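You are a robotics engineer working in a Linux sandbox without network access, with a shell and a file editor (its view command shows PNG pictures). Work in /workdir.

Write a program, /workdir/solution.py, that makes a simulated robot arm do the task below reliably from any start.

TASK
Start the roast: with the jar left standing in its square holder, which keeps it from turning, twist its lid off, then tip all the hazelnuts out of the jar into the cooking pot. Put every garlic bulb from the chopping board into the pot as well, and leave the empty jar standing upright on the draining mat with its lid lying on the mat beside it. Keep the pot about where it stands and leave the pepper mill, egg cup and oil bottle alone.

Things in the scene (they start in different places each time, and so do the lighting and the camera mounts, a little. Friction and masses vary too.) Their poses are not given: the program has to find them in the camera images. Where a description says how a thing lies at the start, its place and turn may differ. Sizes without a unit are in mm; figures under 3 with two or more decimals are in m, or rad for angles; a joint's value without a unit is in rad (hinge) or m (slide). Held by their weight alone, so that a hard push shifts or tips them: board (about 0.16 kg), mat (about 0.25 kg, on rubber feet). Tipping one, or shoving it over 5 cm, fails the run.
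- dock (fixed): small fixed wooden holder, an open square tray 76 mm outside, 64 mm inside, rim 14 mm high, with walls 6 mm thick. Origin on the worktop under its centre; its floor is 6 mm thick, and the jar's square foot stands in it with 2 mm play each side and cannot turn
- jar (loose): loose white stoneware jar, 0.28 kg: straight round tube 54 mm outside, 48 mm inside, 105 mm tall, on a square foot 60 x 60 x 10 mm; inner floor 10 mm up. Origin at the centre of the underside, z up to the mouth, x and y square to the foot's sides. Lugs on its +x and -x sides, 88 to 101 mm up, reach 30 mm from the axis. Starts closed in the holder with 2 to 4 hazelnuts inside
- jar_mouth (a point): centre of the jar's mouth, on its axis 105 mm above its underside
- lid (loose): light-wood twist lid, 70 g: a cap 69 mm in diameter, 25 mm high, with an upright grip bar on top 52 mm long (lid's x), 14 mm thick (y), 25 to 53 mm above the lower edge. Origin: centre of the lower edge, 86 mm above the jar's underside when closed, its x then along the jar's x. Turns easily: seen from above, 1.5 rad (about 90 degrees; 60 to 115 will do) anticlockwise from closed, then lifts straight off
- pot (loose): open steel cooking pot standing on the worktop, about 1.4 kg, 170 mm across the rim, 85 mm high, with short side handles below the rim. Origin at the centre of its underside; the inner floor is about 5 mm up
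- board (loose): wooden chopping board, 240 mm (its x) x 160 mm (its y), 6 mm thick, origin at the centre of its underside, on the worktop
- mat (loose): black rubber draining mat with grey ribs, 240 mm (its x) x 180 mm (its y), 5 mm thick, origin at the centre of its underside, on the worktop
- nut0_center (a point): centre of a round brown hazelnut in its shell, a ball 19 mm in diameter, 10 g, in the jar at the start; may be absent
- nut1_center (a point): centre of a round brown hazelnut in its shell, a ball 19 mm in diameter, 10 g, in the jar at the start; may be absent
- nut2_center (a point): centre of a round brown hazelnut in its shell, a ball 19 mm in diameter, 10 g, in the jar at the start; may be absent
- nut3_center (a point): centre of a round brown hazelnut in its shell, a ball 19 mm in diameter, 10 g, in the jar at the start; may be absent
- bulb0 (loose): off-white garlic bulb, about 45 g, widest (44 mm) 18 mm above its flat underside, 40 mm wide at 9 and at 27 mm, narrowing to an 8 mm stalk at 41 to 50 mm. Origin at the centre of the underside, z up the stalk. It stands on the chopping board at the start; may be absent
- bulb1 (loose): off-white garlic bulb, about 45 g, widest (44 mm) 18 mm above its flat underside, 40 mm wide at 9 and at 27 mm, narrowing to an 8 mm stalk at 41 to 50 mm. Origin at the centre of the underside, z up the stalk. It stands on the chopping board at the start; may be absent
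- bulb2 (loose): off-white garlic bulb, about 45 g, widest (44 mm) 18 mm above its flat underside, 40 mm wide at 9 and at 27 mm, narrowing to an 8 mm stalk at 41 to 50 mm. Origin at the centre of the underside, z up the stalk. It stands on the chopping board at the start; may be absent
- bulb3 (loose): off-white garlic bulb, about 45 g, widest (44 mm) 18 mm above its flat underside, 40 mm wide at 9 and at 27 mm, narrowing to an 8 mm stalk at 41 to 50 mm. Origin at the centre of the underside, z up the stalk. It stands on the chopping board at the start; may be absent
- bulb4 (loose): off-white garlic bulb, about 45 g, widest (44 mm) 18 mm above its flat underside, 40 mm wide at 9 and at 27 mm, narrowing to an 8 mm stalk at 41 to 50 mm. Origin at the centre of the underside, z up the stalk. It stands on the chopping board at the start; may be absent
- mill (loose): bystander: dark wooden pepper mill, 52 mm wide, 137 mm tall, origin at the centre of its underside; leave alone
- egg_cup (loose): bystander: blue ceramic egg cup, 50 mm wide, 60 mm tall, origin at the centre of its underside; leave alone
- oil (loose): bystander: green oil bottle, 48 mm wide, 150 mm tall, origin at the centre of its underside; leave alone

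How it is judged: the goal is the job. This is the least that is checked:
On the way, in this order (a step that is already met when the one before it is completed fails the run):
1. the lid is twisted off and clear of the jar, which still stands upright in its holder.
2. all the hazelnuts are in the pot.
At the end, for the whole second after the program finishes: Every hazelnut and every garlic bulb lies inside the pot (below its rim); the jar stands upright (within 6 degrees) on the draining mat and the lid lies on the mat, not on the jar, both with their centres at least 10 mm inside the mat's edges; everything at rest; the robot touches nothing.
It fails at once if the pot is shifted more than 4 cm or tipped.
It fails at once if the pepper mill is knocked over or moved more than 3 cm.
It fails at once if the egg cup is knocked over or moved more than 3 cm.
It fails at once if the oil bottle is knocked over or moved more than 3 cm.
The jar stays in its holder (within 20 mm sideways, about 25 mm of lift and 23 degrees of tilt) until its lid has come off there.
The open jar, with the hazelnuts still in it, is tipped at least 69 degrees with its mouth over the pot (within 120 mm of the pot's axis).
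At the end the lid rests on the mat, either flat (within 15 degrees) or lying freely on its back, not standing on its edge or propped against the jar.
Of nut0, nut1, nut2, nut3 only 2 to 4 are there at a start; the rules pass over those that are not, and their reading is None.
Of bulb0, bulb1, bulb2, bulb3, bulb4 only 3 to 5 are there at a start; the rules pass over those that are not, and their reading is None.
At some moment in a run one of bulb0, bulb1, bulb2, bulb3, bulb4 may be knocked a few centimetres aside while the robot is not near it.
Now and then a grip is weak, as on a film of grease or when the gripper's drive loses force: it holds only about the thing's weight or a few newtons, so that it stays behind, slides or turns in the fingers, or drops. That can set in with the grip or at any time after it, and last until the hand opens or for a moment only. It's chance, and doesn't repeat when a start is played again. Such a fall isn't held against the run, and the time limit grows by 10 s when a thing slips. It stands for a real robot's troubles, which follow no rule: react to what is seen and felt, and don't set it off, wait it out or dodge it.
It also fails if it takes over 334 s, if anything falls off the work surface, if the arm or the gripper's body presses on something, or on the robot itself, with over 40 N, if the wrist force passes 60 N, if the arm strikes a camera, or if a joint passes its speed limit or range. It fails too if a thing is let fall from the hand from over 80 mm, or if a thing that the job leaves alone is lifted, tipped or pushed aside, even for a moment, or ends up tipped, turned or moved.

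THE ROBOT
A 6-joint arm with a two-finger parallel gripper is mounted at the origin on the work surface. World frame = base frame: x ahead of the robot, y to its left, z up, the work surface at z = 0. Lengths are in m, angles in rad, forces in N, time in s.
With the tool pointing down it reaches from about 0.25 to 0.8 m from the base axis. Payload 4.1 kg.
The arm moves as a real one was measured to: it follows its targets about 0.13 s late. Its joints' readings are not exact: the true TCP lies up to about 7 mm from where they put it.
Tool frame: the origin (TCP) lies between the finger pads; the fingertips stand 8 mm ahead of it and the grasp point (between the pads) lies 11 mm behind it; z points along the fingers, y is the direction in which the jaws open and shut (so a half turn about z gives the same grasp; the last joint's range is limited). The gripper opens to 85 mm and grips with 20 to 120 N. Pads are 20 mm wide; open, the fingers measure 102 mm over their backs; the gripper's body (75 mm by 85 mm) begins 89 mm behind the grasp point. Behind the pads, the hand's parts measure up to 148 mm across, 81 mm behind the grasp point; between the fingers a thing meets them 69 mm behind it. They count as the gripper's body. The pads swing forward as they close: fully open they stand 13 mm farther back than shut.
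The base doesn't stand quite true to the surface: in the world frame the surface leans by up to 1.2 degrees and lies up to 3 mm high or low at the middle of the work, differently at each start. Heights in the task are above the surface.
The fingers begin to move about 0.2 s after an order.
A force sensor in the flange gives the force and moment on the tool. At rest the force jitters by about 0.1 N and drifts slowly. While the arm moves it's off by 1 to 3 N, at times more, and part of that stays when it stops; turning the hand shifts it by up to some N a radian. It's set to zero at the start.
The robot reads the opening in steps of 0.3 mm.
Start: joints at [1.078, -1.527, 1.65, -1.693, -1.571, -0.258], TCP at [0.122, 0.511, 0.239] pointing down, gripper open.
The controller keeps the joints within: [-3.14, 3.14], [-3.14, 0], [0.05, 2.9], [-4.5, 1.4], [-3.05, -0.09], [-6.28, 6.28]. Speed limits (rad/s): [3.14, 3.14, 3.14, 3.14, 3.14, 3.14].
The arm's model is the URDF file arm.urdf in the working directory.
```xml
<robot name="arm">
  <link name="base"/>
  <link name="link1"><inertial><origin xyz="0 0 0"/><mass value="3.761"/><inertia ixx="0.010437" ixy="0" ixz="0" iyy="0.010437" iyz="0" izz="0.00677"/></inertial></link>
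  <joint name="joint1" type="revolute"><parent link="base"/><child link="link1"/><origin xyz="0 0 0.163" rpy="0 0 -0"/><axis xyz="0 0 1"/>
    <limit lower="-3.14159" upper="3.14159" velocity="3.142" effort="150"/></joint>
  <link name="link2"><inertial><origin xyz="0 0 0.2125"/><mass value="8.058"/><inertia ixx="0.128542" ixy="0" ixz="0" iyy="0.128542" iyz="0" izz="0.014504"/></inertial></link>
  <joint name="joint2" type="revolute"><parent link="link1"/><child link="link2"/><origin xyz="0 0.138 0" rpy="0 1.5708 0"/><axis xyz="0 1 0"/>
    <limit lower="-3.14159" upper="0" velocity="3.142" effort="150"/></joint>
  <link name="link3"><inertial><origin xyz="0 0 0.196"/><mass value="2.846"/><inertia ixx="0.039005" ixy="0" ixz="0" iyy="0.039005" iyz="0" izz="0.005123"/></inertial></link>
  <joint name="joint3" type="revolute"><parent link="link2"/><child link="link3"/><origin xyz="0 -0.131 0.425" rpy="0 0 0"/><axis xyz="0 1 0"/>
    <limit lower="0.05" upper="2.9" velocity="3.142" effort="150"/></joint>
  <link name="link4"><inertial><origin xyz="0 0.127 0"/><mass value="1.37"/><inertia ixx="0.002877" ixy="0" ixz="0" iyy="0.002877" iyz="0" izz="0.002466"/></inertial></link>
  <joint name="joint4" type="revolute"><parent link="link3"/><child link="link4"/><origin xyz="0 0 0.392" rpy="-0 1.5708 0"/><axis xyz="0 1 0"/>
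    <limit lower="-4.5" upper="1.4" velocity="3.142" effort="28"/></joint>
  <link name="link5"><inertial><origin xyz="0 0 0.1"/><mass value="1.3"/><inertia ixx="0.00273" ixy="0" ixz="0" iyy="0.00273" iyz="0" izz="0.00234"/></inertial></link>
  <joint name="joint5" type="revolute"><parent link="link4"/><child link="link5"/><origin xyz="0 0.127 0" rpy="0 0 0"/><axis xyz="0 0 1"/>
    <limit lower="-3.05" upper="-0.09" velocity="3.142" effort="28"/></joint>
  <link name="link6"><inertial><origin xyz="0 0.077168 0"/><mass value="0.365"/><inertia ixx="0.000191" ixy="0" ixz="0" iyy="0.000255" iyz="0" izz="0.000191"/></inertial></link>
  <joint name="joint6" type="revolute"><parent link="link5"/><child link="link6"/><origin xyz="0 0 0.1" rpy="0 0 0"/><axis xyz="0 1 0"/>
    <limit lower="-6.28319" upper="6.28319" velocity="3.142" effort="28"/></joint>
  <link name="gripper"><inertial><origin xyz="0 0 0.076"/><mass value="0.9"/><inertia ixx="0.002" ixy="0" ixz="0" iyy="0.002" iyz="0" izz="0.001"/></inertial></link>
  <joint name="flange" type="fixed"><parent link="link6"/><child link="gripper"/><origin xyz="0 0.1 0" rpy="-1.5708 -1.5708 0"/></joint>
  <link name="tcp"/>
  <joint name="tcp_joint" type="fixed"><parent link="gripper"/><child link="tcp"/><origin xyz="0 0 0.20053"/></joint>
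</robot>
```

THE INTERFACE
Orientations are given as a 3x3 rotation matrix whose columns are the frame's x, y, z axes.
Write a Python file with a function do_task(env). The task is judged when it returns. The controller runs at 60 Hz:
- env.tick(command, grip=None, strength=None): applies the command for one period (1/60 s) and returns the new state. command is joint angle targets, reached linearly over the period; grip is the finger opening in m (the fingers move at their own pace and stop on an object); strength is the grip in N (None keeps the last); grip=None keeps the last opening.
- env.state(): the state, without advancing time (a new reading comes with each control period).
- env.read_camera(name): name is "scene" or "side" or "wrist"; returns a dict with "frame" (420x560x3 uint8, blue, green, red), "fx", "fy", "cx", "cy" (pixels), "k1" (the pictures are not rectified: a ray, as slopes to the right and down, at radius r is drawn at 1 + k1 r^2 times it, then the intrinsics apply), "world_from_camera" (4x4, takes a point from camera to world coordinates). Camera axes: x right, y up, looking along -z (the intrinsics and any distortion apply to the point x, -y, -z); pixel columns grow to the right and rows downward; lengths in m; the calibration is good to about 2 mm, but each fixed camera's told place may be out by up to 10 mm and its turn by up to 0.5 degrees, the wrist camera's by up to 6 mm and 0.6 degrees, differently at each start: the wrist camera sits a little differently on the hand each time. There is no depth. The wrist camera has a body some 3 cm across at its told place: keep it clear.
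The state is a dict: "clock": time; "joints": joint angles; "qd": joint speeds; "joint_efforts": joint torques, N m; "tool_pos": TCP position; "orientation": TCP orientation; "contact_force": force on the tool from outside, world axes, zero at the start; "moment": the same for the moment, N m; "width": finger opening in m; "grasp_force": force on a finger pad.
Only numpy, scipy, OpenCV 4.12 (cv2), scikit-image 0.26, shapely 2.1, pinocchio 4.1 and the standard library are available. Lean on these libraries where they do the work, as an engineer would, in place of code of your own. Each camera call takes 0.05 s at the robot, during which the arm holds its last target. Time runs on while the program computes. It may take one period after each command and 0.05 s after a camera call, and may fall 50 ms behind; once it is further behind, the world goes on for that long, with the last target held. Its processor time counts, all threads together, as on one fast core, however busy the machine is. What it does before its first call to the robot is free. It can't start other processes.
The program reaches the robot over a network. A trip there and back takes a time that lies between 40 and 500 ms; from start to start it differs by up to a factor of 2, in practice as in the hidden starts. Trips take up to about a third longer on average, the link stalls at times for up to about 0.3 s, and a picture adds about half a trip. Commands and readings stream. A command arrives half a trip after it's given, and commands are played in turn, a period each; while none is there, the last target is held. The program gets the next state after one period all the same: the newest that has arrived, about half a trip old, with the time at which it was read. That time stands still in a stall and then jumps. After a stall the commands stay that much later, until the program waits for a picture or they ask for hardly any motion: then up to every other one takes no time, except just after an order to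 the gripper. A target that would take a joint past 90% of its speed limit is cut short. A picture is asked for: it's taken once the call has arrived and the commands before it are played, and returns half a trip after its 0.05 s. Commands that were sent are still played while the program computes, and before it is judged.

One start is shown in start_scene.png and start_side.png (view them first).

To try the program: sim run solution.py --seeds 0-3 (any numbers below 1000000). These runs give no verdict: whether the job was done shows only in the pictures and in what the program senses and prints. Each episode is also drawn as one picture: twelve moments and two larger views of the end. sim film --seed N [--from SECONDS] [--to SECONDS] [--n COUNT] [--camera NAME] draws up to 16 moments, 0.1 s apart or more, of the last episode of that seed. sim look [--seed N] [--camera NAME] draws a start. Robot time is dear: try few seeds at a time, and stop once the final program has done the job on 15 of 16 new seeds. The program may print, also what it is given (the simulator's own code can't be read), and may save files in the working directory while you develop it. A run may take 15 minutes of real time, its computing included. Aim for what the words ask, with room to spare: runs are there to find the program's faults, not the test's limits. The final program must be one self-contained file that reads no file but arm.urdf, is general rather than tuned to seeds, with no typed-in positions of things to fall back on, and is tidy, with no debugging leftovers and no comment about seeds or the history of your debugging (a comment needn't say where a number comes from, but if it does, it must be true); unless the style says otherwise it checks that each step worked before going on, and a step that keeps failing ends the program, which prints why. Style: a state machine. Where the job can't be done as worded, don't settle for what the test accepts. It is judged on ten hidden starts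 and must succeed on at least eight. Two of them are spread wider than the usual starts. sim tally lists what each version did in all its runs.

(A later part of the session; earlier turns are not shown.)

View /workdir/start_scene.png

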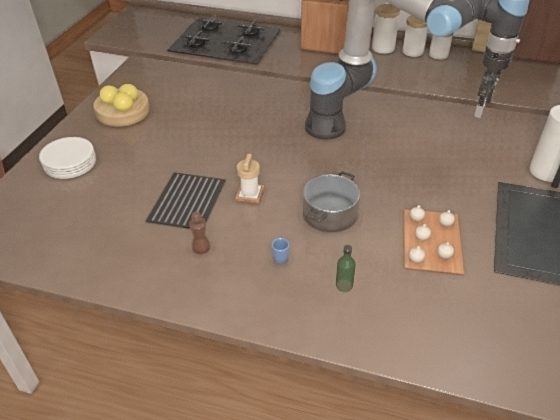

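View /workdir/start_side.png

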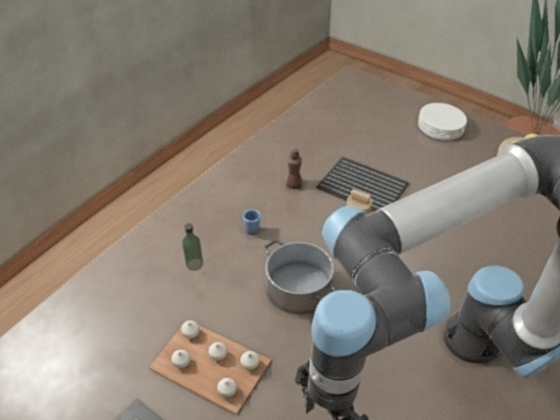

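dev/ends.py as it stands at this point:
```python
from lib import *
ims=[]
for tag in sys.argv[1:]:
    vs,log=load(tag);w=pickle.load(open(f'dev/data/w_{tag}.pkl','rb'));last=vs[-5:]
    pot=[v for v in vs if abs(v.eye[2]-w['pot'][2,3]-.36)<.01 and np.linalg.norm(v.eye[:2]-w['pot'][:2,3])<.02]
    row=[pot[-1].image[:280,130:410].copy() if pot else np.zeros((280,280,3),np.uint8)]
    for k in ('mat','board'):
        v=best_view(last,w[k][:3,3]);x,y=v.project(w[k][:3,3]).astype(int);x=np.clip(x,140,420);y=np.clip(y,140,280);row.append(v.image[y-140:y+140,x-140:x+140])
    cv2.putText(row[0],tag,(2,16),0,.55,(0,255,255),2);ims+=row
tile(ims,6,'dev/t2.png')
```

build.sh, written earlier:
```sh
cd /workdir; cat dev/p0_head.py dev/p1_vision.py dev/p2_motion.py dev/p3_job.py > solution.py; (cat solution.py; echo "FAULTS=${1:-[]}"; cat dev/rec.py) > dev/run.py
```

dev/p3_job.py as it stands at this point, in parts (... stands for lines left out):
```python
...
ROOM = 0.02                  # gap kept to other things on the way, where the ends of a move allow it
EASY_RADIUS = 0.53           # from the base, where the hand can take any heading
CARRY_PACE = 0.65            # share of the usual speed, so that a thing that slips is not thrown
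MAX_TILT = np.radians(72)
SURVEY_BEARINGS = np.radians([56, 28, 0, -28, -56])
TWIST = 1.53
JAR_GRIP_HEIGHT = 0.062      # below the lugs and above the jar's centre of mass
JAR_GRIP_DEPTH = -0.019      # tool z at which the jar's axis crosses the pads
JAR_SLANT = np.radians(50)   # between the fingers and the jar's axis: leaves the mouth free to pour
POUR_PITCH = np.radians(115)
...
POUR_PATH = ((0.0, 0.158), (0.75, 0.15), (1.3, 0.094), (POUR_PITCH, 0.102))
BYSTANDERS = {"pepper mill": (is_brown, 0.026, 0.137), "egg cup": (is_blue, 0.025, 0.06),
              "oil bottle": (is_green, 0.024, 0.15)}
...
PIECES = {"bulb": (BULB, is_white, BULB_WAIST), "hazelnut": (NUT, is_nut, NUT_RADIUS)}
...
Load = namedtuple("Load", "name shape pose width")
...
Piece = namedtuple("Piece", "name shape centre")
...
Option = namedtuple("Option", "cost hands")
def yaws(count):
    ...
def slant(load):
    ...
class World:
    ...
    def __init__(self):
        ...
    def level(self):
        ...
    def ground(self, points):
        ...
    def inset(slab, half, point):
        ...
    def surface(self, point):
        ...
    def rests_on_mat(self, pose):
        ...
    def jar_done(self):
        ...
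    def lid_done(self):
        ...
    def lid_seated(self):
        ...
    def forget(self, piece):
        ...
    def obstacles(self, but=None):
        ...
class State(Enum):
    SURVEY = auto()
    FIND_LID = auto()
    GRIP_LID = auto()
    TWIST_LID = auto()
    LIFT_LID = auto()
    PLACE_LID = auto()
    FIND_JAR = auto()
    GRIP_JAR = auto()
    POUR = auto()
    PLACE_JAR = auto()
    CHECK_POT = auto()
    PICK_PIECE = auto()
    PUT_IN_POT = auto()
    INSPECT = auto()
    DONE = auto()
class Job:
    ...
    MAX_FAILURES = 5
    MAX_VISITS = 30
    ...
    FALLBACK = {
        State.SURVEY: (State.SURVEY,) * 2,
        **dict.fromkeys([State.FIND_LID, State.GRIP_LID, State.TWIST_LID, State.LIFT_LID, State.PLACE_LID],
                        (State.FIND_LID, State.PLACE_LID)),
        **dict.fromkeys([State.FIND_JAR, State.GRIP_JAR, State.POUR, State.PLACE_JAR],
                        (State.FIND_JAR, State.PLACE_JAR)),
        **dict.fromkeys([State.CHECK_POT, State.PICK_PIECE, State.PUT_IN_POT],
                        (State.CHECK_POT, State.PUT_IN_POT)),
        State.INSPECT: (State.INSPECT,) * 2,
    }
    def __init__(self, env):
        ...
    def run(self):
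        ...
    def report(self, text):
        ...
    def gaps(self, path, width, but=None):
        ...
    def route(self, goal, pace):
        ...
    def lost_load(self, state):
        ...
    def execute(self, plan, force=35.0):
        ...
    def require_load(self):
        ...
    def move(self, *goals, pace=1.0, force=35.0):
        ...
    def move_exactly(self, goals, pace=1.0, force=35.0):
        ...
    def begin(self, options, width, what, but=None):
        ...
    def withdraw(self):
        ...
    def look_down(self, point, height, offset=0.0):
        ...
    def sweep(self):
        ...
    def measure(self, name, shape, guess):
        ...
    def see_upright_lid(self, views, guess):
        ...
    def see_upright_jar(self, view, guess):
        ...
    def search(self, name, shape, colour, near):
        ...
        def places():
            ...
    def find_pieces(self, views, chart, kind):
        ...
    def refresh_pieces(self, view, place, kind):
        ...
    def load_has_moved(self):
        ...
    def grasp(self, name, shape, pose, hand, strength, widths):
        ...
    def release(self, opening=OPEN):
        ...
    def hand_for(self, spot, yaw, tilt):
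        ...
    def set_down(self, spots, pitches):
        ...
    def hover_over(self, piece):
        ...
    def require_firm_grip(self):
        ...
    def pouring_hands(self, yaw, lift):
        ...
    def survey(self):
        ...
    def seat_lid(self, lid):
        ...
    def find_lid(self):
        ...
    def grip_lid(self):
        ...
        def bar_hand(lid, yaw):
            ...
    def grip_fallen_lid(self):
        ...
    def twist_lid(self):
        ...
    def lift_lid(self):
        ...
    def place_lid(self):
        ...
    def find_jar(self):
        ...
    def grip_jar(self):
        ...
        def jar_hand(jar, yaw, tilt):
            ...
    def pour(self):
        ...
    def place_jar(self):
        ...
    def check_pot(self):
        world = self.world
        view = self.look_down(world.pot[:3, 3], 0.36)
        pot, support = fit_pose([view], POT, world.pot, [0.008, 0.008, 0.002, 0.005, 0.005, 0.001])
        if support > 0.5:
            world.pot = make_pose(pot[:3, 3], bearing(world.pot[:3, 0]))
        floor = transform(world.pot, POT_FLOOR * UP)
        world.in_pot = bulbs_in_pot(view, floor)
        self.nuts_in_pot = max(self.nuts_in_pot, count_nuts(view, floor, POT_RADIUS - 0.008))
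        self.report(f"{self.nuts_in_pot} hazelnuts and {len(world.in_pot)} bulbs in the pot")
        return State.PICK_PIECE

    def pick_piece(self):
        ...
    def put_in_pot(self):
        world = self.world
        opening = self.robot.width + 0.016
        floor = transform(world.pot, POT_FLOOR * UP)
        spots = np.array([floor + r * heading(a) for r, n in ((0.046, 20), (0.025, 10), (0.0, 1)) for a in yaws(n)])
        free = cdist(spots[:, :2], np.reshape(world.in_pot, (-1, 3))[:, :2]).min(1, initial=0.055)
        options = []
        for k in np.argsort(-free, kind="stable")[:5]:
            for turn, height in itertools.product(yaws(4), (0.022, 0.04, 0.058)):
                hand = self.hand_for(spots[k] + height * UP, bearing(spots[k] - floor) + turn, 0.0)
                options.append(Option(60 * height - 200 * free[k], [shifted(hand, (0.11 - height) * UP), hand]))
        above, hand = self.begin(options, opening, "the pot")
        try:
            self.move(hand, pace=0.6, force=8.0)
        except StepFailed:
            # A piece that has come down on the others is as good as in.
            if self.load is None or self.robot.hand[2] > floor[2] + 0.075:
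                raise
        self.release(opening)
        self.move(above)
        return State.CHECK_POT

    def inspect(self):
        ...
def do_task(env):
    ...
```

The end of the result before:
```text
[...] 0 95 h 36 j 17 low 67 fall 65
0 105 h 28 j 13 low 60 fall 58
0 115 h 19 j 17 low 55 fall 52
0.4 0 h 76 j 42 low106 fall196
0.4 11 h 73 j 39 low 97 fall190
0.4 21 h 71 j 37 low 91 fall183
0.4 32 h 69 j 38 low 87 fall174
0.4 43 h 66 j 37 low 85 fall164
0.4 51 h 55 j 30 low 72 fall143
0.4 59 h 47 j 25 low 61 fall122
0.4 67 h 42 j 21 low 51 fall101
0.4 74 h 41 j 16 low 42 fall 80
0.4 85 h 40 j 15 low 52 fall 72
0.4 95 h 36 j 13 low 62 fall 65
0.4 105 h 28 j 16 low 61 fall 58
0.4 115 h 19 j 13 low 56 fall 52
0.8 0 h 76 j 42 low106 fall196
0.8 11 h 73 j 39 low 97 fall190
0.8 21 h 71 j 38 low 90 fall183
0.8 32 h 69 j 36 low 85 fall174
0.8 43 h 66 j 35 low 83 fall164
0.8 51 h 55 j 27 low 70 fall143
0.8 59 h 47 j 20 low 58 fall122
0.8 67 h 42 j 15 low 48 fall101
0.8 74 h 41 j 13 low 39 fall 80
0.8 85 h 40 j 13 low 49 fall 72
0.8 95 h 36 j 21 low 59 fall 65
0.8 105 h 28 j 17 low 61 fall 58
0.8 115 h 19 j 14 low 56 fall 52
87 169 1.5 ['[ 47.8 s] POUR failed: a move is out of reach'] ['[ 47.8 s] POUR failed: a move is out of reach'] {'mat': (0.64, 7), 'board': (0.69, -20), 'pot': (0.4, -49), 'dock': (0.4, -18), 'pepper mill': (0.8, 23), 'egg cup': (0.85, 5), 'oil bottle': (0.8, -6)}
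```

```bash
cd /workdir; sim run dev/run.py --seeds 24-25 > dev/out.txt; grep -v -E "printed|drawn" dev/out.txt | cut -c1-220; sim tally | tail -3; python dev/ends.py $(grep -oP "tag \K\d+" dev/out.txt)
```

```text
seed 24: ran (162.27 s, 3.54 s of it while the program computed)
  peaks (forces smoothed over 0.04 s; joint_speed as a share of its limit): {'wrist_N': 22.34, 'joint_speed': 0.6}
    [ 39.9 s] 4 hazelnuts in the jar
    [ 74.1 s] 0 hazelnuts in the jar
    [ 76.5 s] 4 hazelnuts and 0 bulbs in the pot
    [ 89.7 s] 4 hazelnuts and 1 bulbs in the pot
    [103.4 s] 4 hazelnuts and 2 bulbs in the pot
    [116.2 s] 4 hazelnuts and 3 bulbs in the pot
    [128.4 s] 4 hazelnuts and 4 bulbs in the pot
    [133.2 s] PICK_PIECE failed: the fingers hardly press on the bulb
    [136.8 s] 4 hazelnuts and 4 bulbs in the pot
    [148.9 s] 4 hazelnuts and 5 bulbs in the pot
    [160.8 s] done
    tag 766027 survey@0 find_lid@17 grip_lid@19 twist_lid@24 lift_lid@27 place_lid@28 find_lid@37 find_jar@38 grip_jar@40 pour@46 place_jar@62 find_jar@72 check_pot@74 pick_piece@77 put_in_pot@83 check_pot@88 pick_piece@
seed 25: ran (123.83 s, 2.88 s of it while the program computed)
  peaks (forces smoothed over 0.04 s; joint_speed as a share of its limit): {'wrist_N': 18.69, 'joint_speed': 0.58}
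    [ 37.8 s] 3 hazelnuts in the jar
    [ 71.2 s] 0 hazelnuts in the jar
    [ 73.9 s] 3 hazelnuts and 0 bulbs in the pot
    [ 86.8 s] 4 hazelnuts and 1 bulbs in the pot
    [ 99.3 s] 4 hazelnuts and 2 bulbs in the pot
    [111.8 s] 4 hazelnuts and 3 bulbs in the pot
    [122.4 s] done
    tag 885654 survey@0 find_lid@17 grip_lid@19 twist_lid@23 lift_lid@26 place_lid@27 find_lid@35 find_jar@36 grip_jar@38 pour@43 place_jar@59 find_jar@69 check_pot@71 pick_piece@74 put_in_pot@80 check_pot@85 pick_piece@
2 run
version 15, dev/run.py: 2 runs, on seeds 22-23; peak wrist force 14 N, highest fall 112 mm, largest shift of a thing to be left alone 2 mm
version 16, dev/run.py: 2 runs, on seeds 24-25; peak wrist force 22 N, highest fall 37 mm, largest shift of a thing to be left alone 2 mm
The program as it stands hasn't run.
```

```bash
cd /workdir; cat > dev/diff.py <<'E'
import sys,pickle,numpy as np,cv2
rows=[]
for tag in sys.argv[1:]:
    shots,log=pickle.load(open('dev/data/r_%s.pkl'%tag,'rb'))
    W=[c for n,c,s in shots if n=='wrist']
    first=W[1:6];row=[]
    for a in first[1:4]:
        b=min(W[-5:],key=lambda c:np.abs(c['world_from_camera']-a['world_from_camera']).max())
        print(tag,np.abs(b['world_from_camera']-a['world_from_camera']).max().round(5))
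        ga,gb=[cv2.cvtColor(x['frame'],cv2.COLOR_BGR2GRAY) for x in (a,b)]
        row.append(np.clip(128+2*(cv2.blur(gb,(2,2)).astype(int)-cv2.blur(ga,(2,2))),0,255).astype(np.uint8))
    rows.append(np.hstack(row));rows.append(np.hstack([cv2.cvtColor(a['frame'],cv2.COLOR_BGR2GRAY) for a in first[1:4]]))
cv2.imwrite('dev/t.png',np.vstack(rows))
E
python dev/diff.py 766027 885654
```

View /workdir/dev/t.png

```text
766027 3e-05
766027 3e-05
766027 3e-05
885654 0.0
885654 1e-05
885654 1e-05
```

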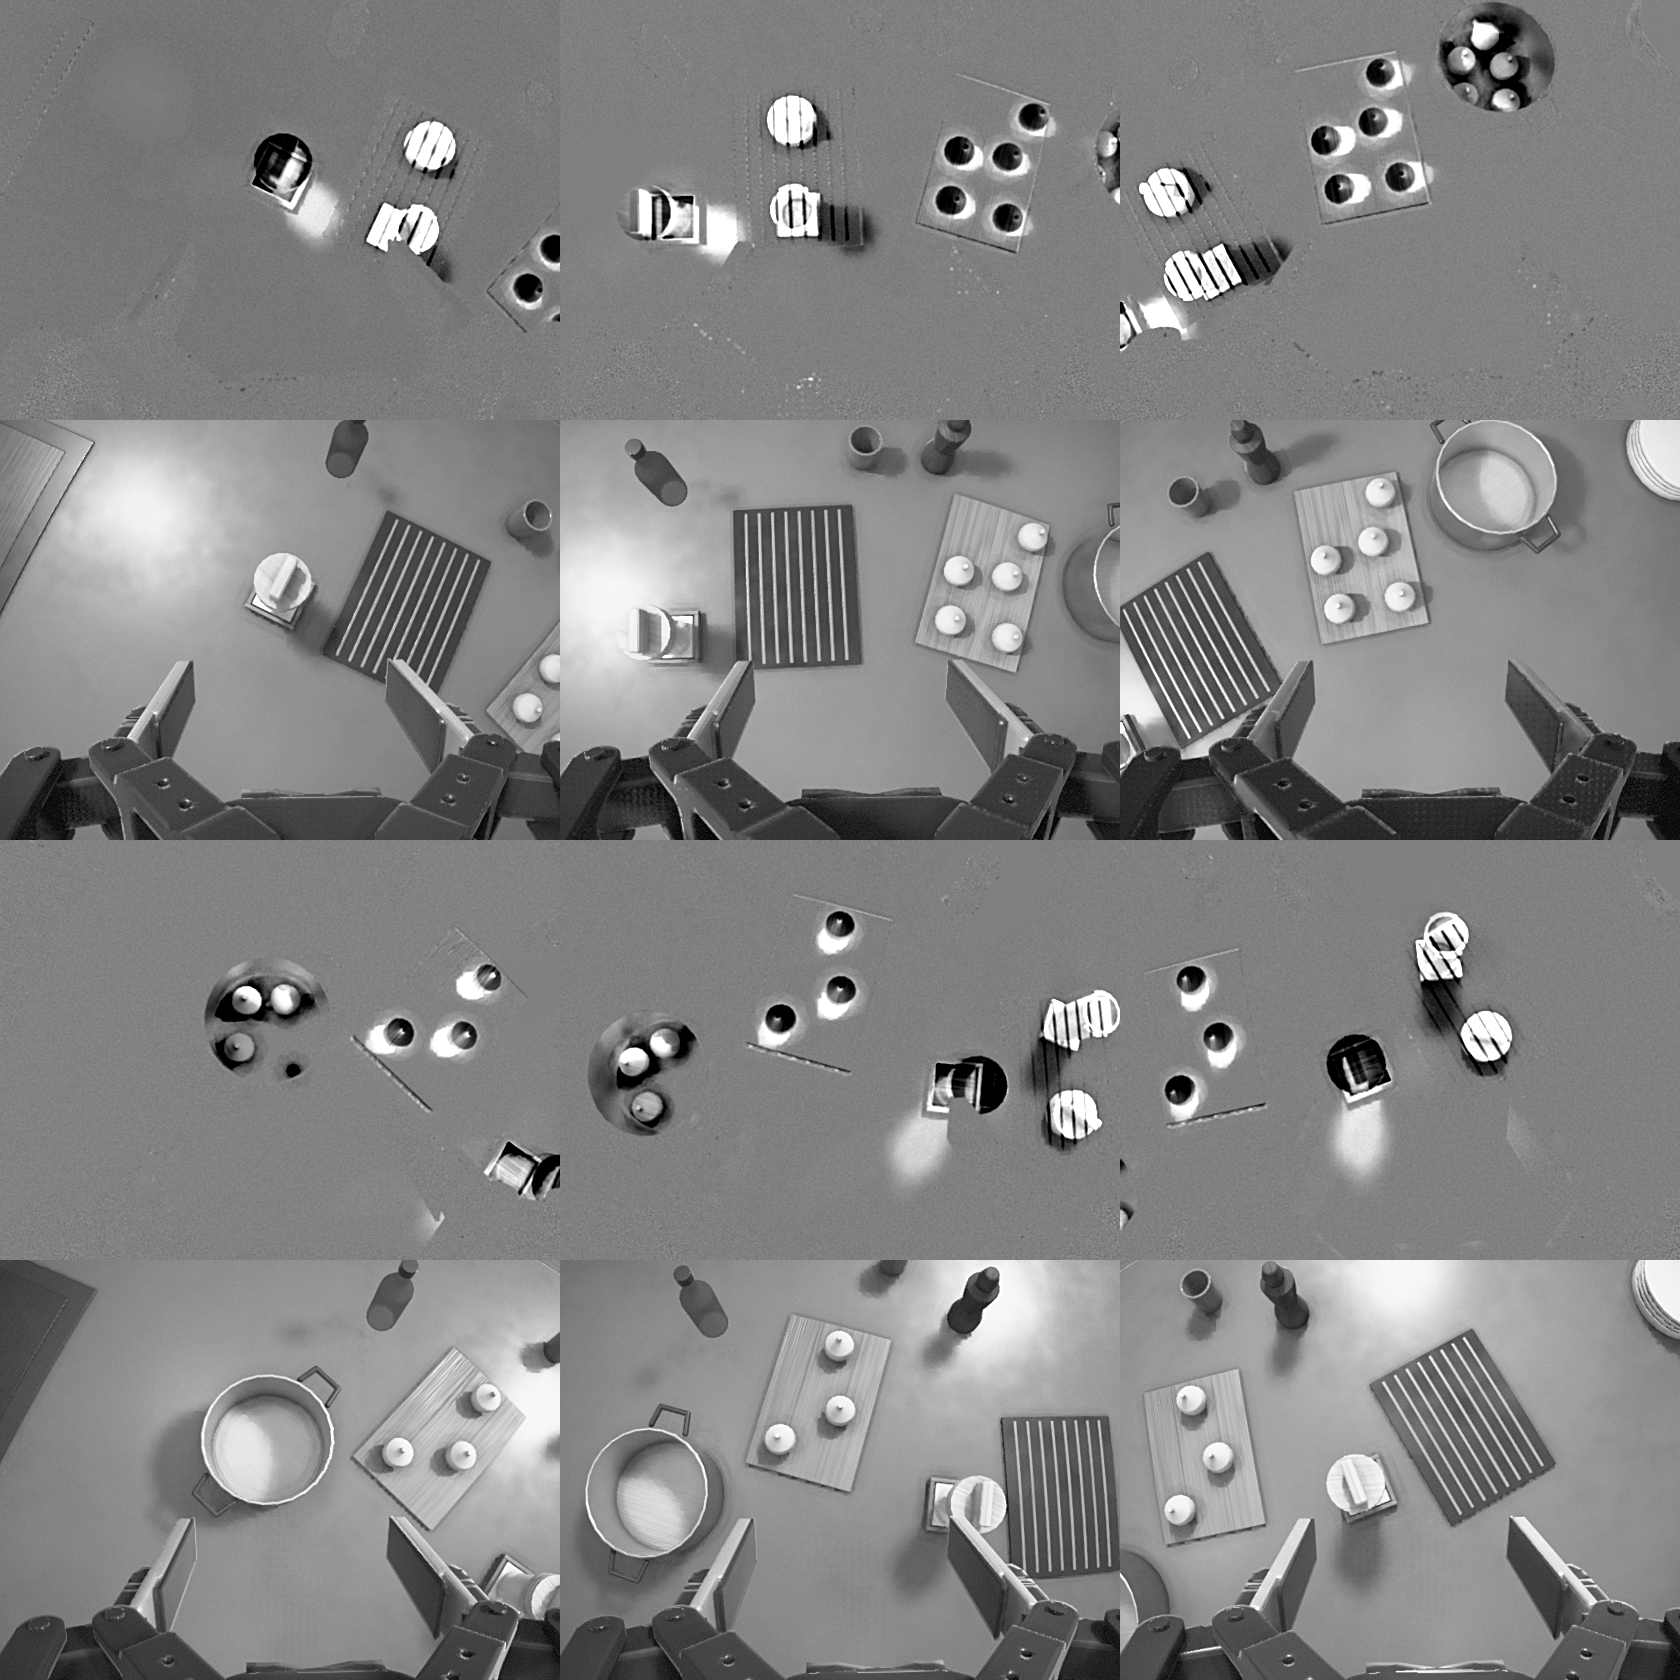

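```bash
cd /workdir; python - <<'E'
def sub(f,a,b):
    s=open(f).read(); assert s.count(a)==1,(f,a,s.count(a)); open(f,'w').write(s.replace(a,b))
j='dev/p3_job.py'
sub(j,'''        self.nuts_in_pot = max(self.nuts_in_pot, count_nuts(view, floor, POT_RADIUS - 0.008))
''','''        if not world.in_pot:         # bulbs hide hazelnuts, and their shadows can pass for one
            self.nuts_in_pot = count_nuts(view, floor, POT_RADIUS - 0.008)
''')
sub(j,'''        self.release(opening)
        self.move(above)
''','''        self.nuts_in_pot += self.load.name == "hazelnut"
        self.release(opening)
        self.move(above)
''')
E
sh dev/build.sh "[['pour',1,8.0,'drop']]"; sim run dev/run.py --seeds 26 > dev/out.txt; grep -v -E "printed|drawn" dev/out.txt | cut -c1-420; sim tally | tail -2; python dev/ends.py $(grep -oP "tag \K\d+" dev/out.txt)
```

View /workdir/dev/t2.png

```text
seed 26: ran (194.15 s, 8.58 s of it while the program computed)
  peaks (forces smoothed over 0.04 s; joint_speed as a share of its limit): {'wrist_N': 23.65, 'joint_speed': 0.63}
    [ 38.0 s] 4 hazelnuts in the jar
       >> inject ['pour', 1, 8.0, 'drop'] t=52.1 [ 0.4679 -0.4366  0.0757]
    [ 54.0 s] POUR failed: the jar slipped out of the hand
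    [ 61.4 s] found the jar, leaning 92 degrees
    [ 84.7 s] found the jar, leaning 91 degrees
    [102.1 s] 0 hazelnuts in the jar
    [105.3 s] 0 hazelnuts and 0 bulbs in the pot
    [117.3 s] 0 hazelnuts and 1 bulbs in the pot
    [130.1 s] 0 hazelnuts and 2 bulbs in the pot
    [153.1 s] 0 hazelnuts and 3 bulbs in the pot
    [167.8 s] PICK_PIECE failed: the hand met something in its way
    [170.6 s] 0 hazelnuts and 3 bulbs in the pot
    [174.1 s] PICK_PIECE failed: the hand met something in its way
    [176.9 s] 0 hazelnuts and 3 bulbs in the pot
    [180.3 s] PICK_PIECE failed: the hand met something in its way
    [183.1 s] 0 hazelnuts and 3 bulbs in the pot
    [186.5 s] PICK_PIECE failed: the hand met something in its way
    [189.3 s] 0 hazelnuts and 3 bulbs in the pot
    [192.7 s] PICK_PIECE failed: the hand met something in its way
    [192.7 s] giving up: PICK_PIECE keeps failing
    tag 767845 survey@0 find_lid@17 grip_lid@18 twist_lid@22 lift_lid@25 place_lid@26 find_lid@34 find_jar@36 grip_jar@38 pour@43 find_jar@56 grip_jar@61 place_jar@68 find_jar@80 grip_jar@85 place_jar@92 find_jar@100 check_pot@102 pick_piece@105 put_in_pot@111 check_pot@116 pick_piece@117 put_in_pot@123 check_pot@128 pick_piece@130 inspect@130 pick_piece@138 put_in_pot@146 check_pot@151 pick_piece@153 inspect@153 pic
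1 run
version 17, dev/run.py: 1 runs, on seeds 26; peak wrist force 24 N, highest fall 150 mm, largest shift of a thing to be left alone 1 mm
The program as it stands hasn't run.
```

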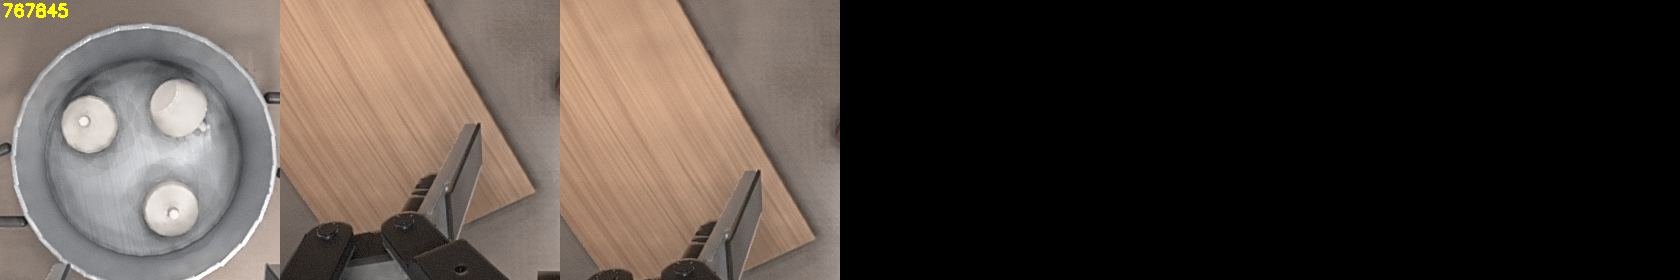

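```bash
cd /workdir; sim film --seed 26 --from 50 --to 100 --n 16; python dev/lib.py 767845 50 200
```

View /workdir/dev/t.png

```text
picture: /workdir/pics/part_1_26.png
[(19, 51.4), (20, 58.2), (21, 60.1), (22, 61.4), (23, 65.2), (24, 68.4), (25, 74.6), (26, 81.6), (27, 83.4), (28, 84.7), (29, 88.4), (30, 91.5), (31, 95.4), (32, 102.1), (33, 105.3), (34, 107.4), (35, 117.3), (36, 119.6), (37, 130.1), (38, 132.1), (39, 133.7), (40, 135.3), (41, 136.8), (42, 138.4), (43, 142.8), (44, 153.1), (45, 155.1), (46, 156.7), (47, 158.2), (48, 159.9), (49, 161.4), (50, 165.9), (51, 170.6), (52, 172.4), (53, 176.9), (54, 178.7), (55, 183.1), (56, 184.9), (57, 189.3), (58, 191.1)]
```

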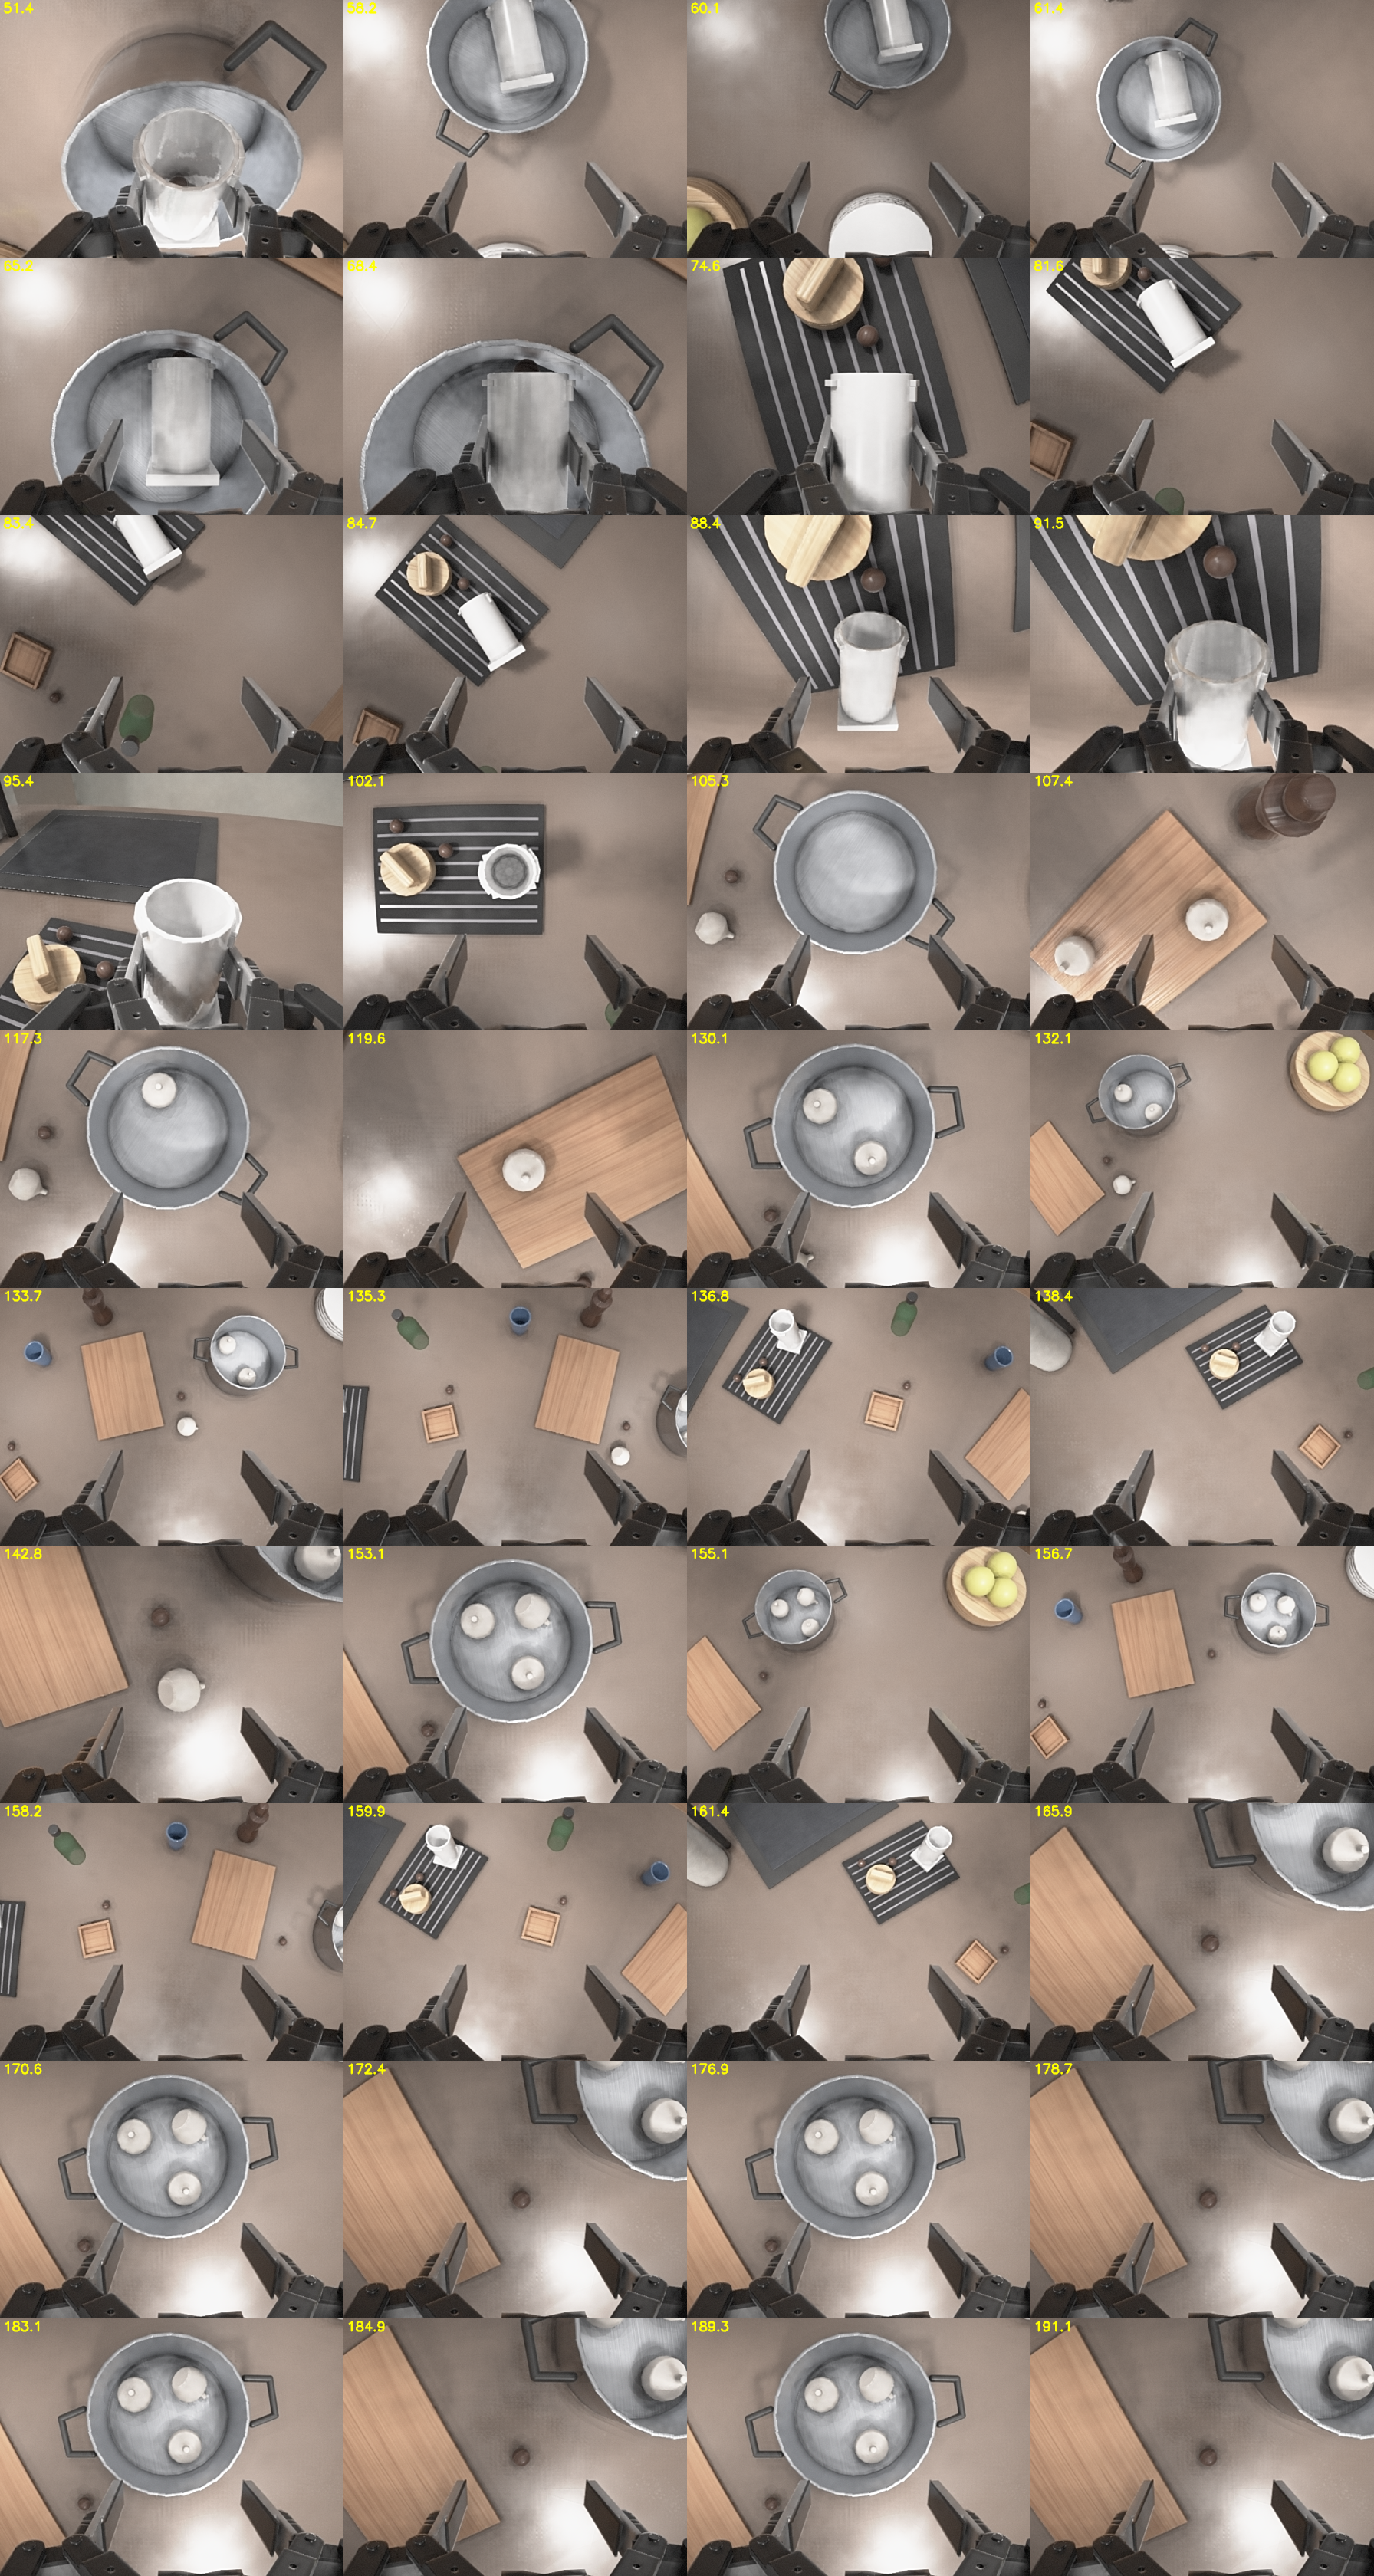

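```bash
cd /workdir; python - <<'E'
import pickle,numpy as np
shots,log=pickle.load(open('dev/data/r_767845.pkl','rb'));w=pickle.load(open('dev/data/w_767845.pkl','rb'))
np.set_printoptions(precision=4,suppress=True,linewidth=200)
m=(log[:,0]>166.6)&(log[:,0]<168.2);print(log[m][::5,[0,1,2,3,4,5,6,10]]);print(w['plane'],w['pieces'],[w[k][:3,3] for k in('mat','board','pot','dock')])
E
```

```text
[[166.6167   0.4576  -0.2708   0.0928  -0.294    0.0846  -0.3204   0.0855]
 [166.7083   0.4577  -0.2708   0.0924  -0.0283   0.0749  -0.2063   0.0855]
 [166.7833   0.4577  -0.2709   0.0909  -0.4426   0.6375   0.1582   0.0758]
 [166.875    0.4577  -0.2709   0.0866   0.9493   0.7402   1.0653   0.062 ]
 [166.95     0.4578  -0.2709   0.0806  -0.3807   0.3618   0.7638   0.0507]
 [167.0417   0.4578  -0.271    0.0707  -0.09     0.9594   0.8752   0.047 ]
 [167.125    0.4578  -0.2709   0.0597  -0.8214   0.9487  -1.0953   0.047 ]
 [167.2083   0.4577  -0.2709   0.0478  -0.8378   0.8315  -0.4795   0.047 ]
 [167.275    0.4577  -0.2709   0.0385  -0.1065   0.1445  -0.296    0.047 ]
 [167.375    0.4576  -0.2708   0.0259  -1.023   -0.4806  -1.5424   0.047 ]
 [167.4583   0.4576  -0.2708   0.0177  -0.3044   1.3317  -0.9272   0.047 ]
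 [167.4667   0.4576  -0.2708   0.0171  -0.7164   1.2942  -1.3514   0.047 ]
 [167.4667   0.4576  -0.2708   0.0171  -0.7164   1.2942  -1.3514   0.047 ]
 [167.7083   0.4576  -0.2709   0.0086  -6.3487   5.9335  17.3576   0.047 ]
 [167.7833   0.4576  -0.2709   0.0086  -7.2447   6.8035  18.6899   0.047 ]
 [167.875    0.4576  -0.2709   0.0086  -7.9652   7.3711  20.1074   0.047 ]
 [167.95     0.4576  -0.2709   0.0086  -8.0115   7.4087  20.4021   0.047 ]
 [168.0417   0.4576  -0.2709   0.0086  -8.1477   7.5754  20.0243   0.047 ]
 [168.125    0.4576  -0.2708   0.0088  -3.0978   2.7117   4.3497   0.047 ]]
[ 0.0076  0.0025 -0.0064] [(np.float64(0.4575208301969014), np.float64(-0.27095948982792073), np.float64(0.005868420241365989)), (np.float64(0.5496148215880742), np.float64(0.1599803074500601), np.float64(0.007658449046712635)), (np.float64(0.43657565933445047), np.float64(0.49809011913395973), np.float64(0.012918743801009212)), (np.float64(0.37131373411357127), np.float64(0.5306197146647956), np.float64(0.01250294084583604))] [array([ 0.4478,  0.4698, -0.0016]), array([ 0.554 , -0.1562, -0.0008]), array([ 0.4675, -0.4377, -0.0037]), array([ 0.4684,  0.1786, -0.0036])]
```

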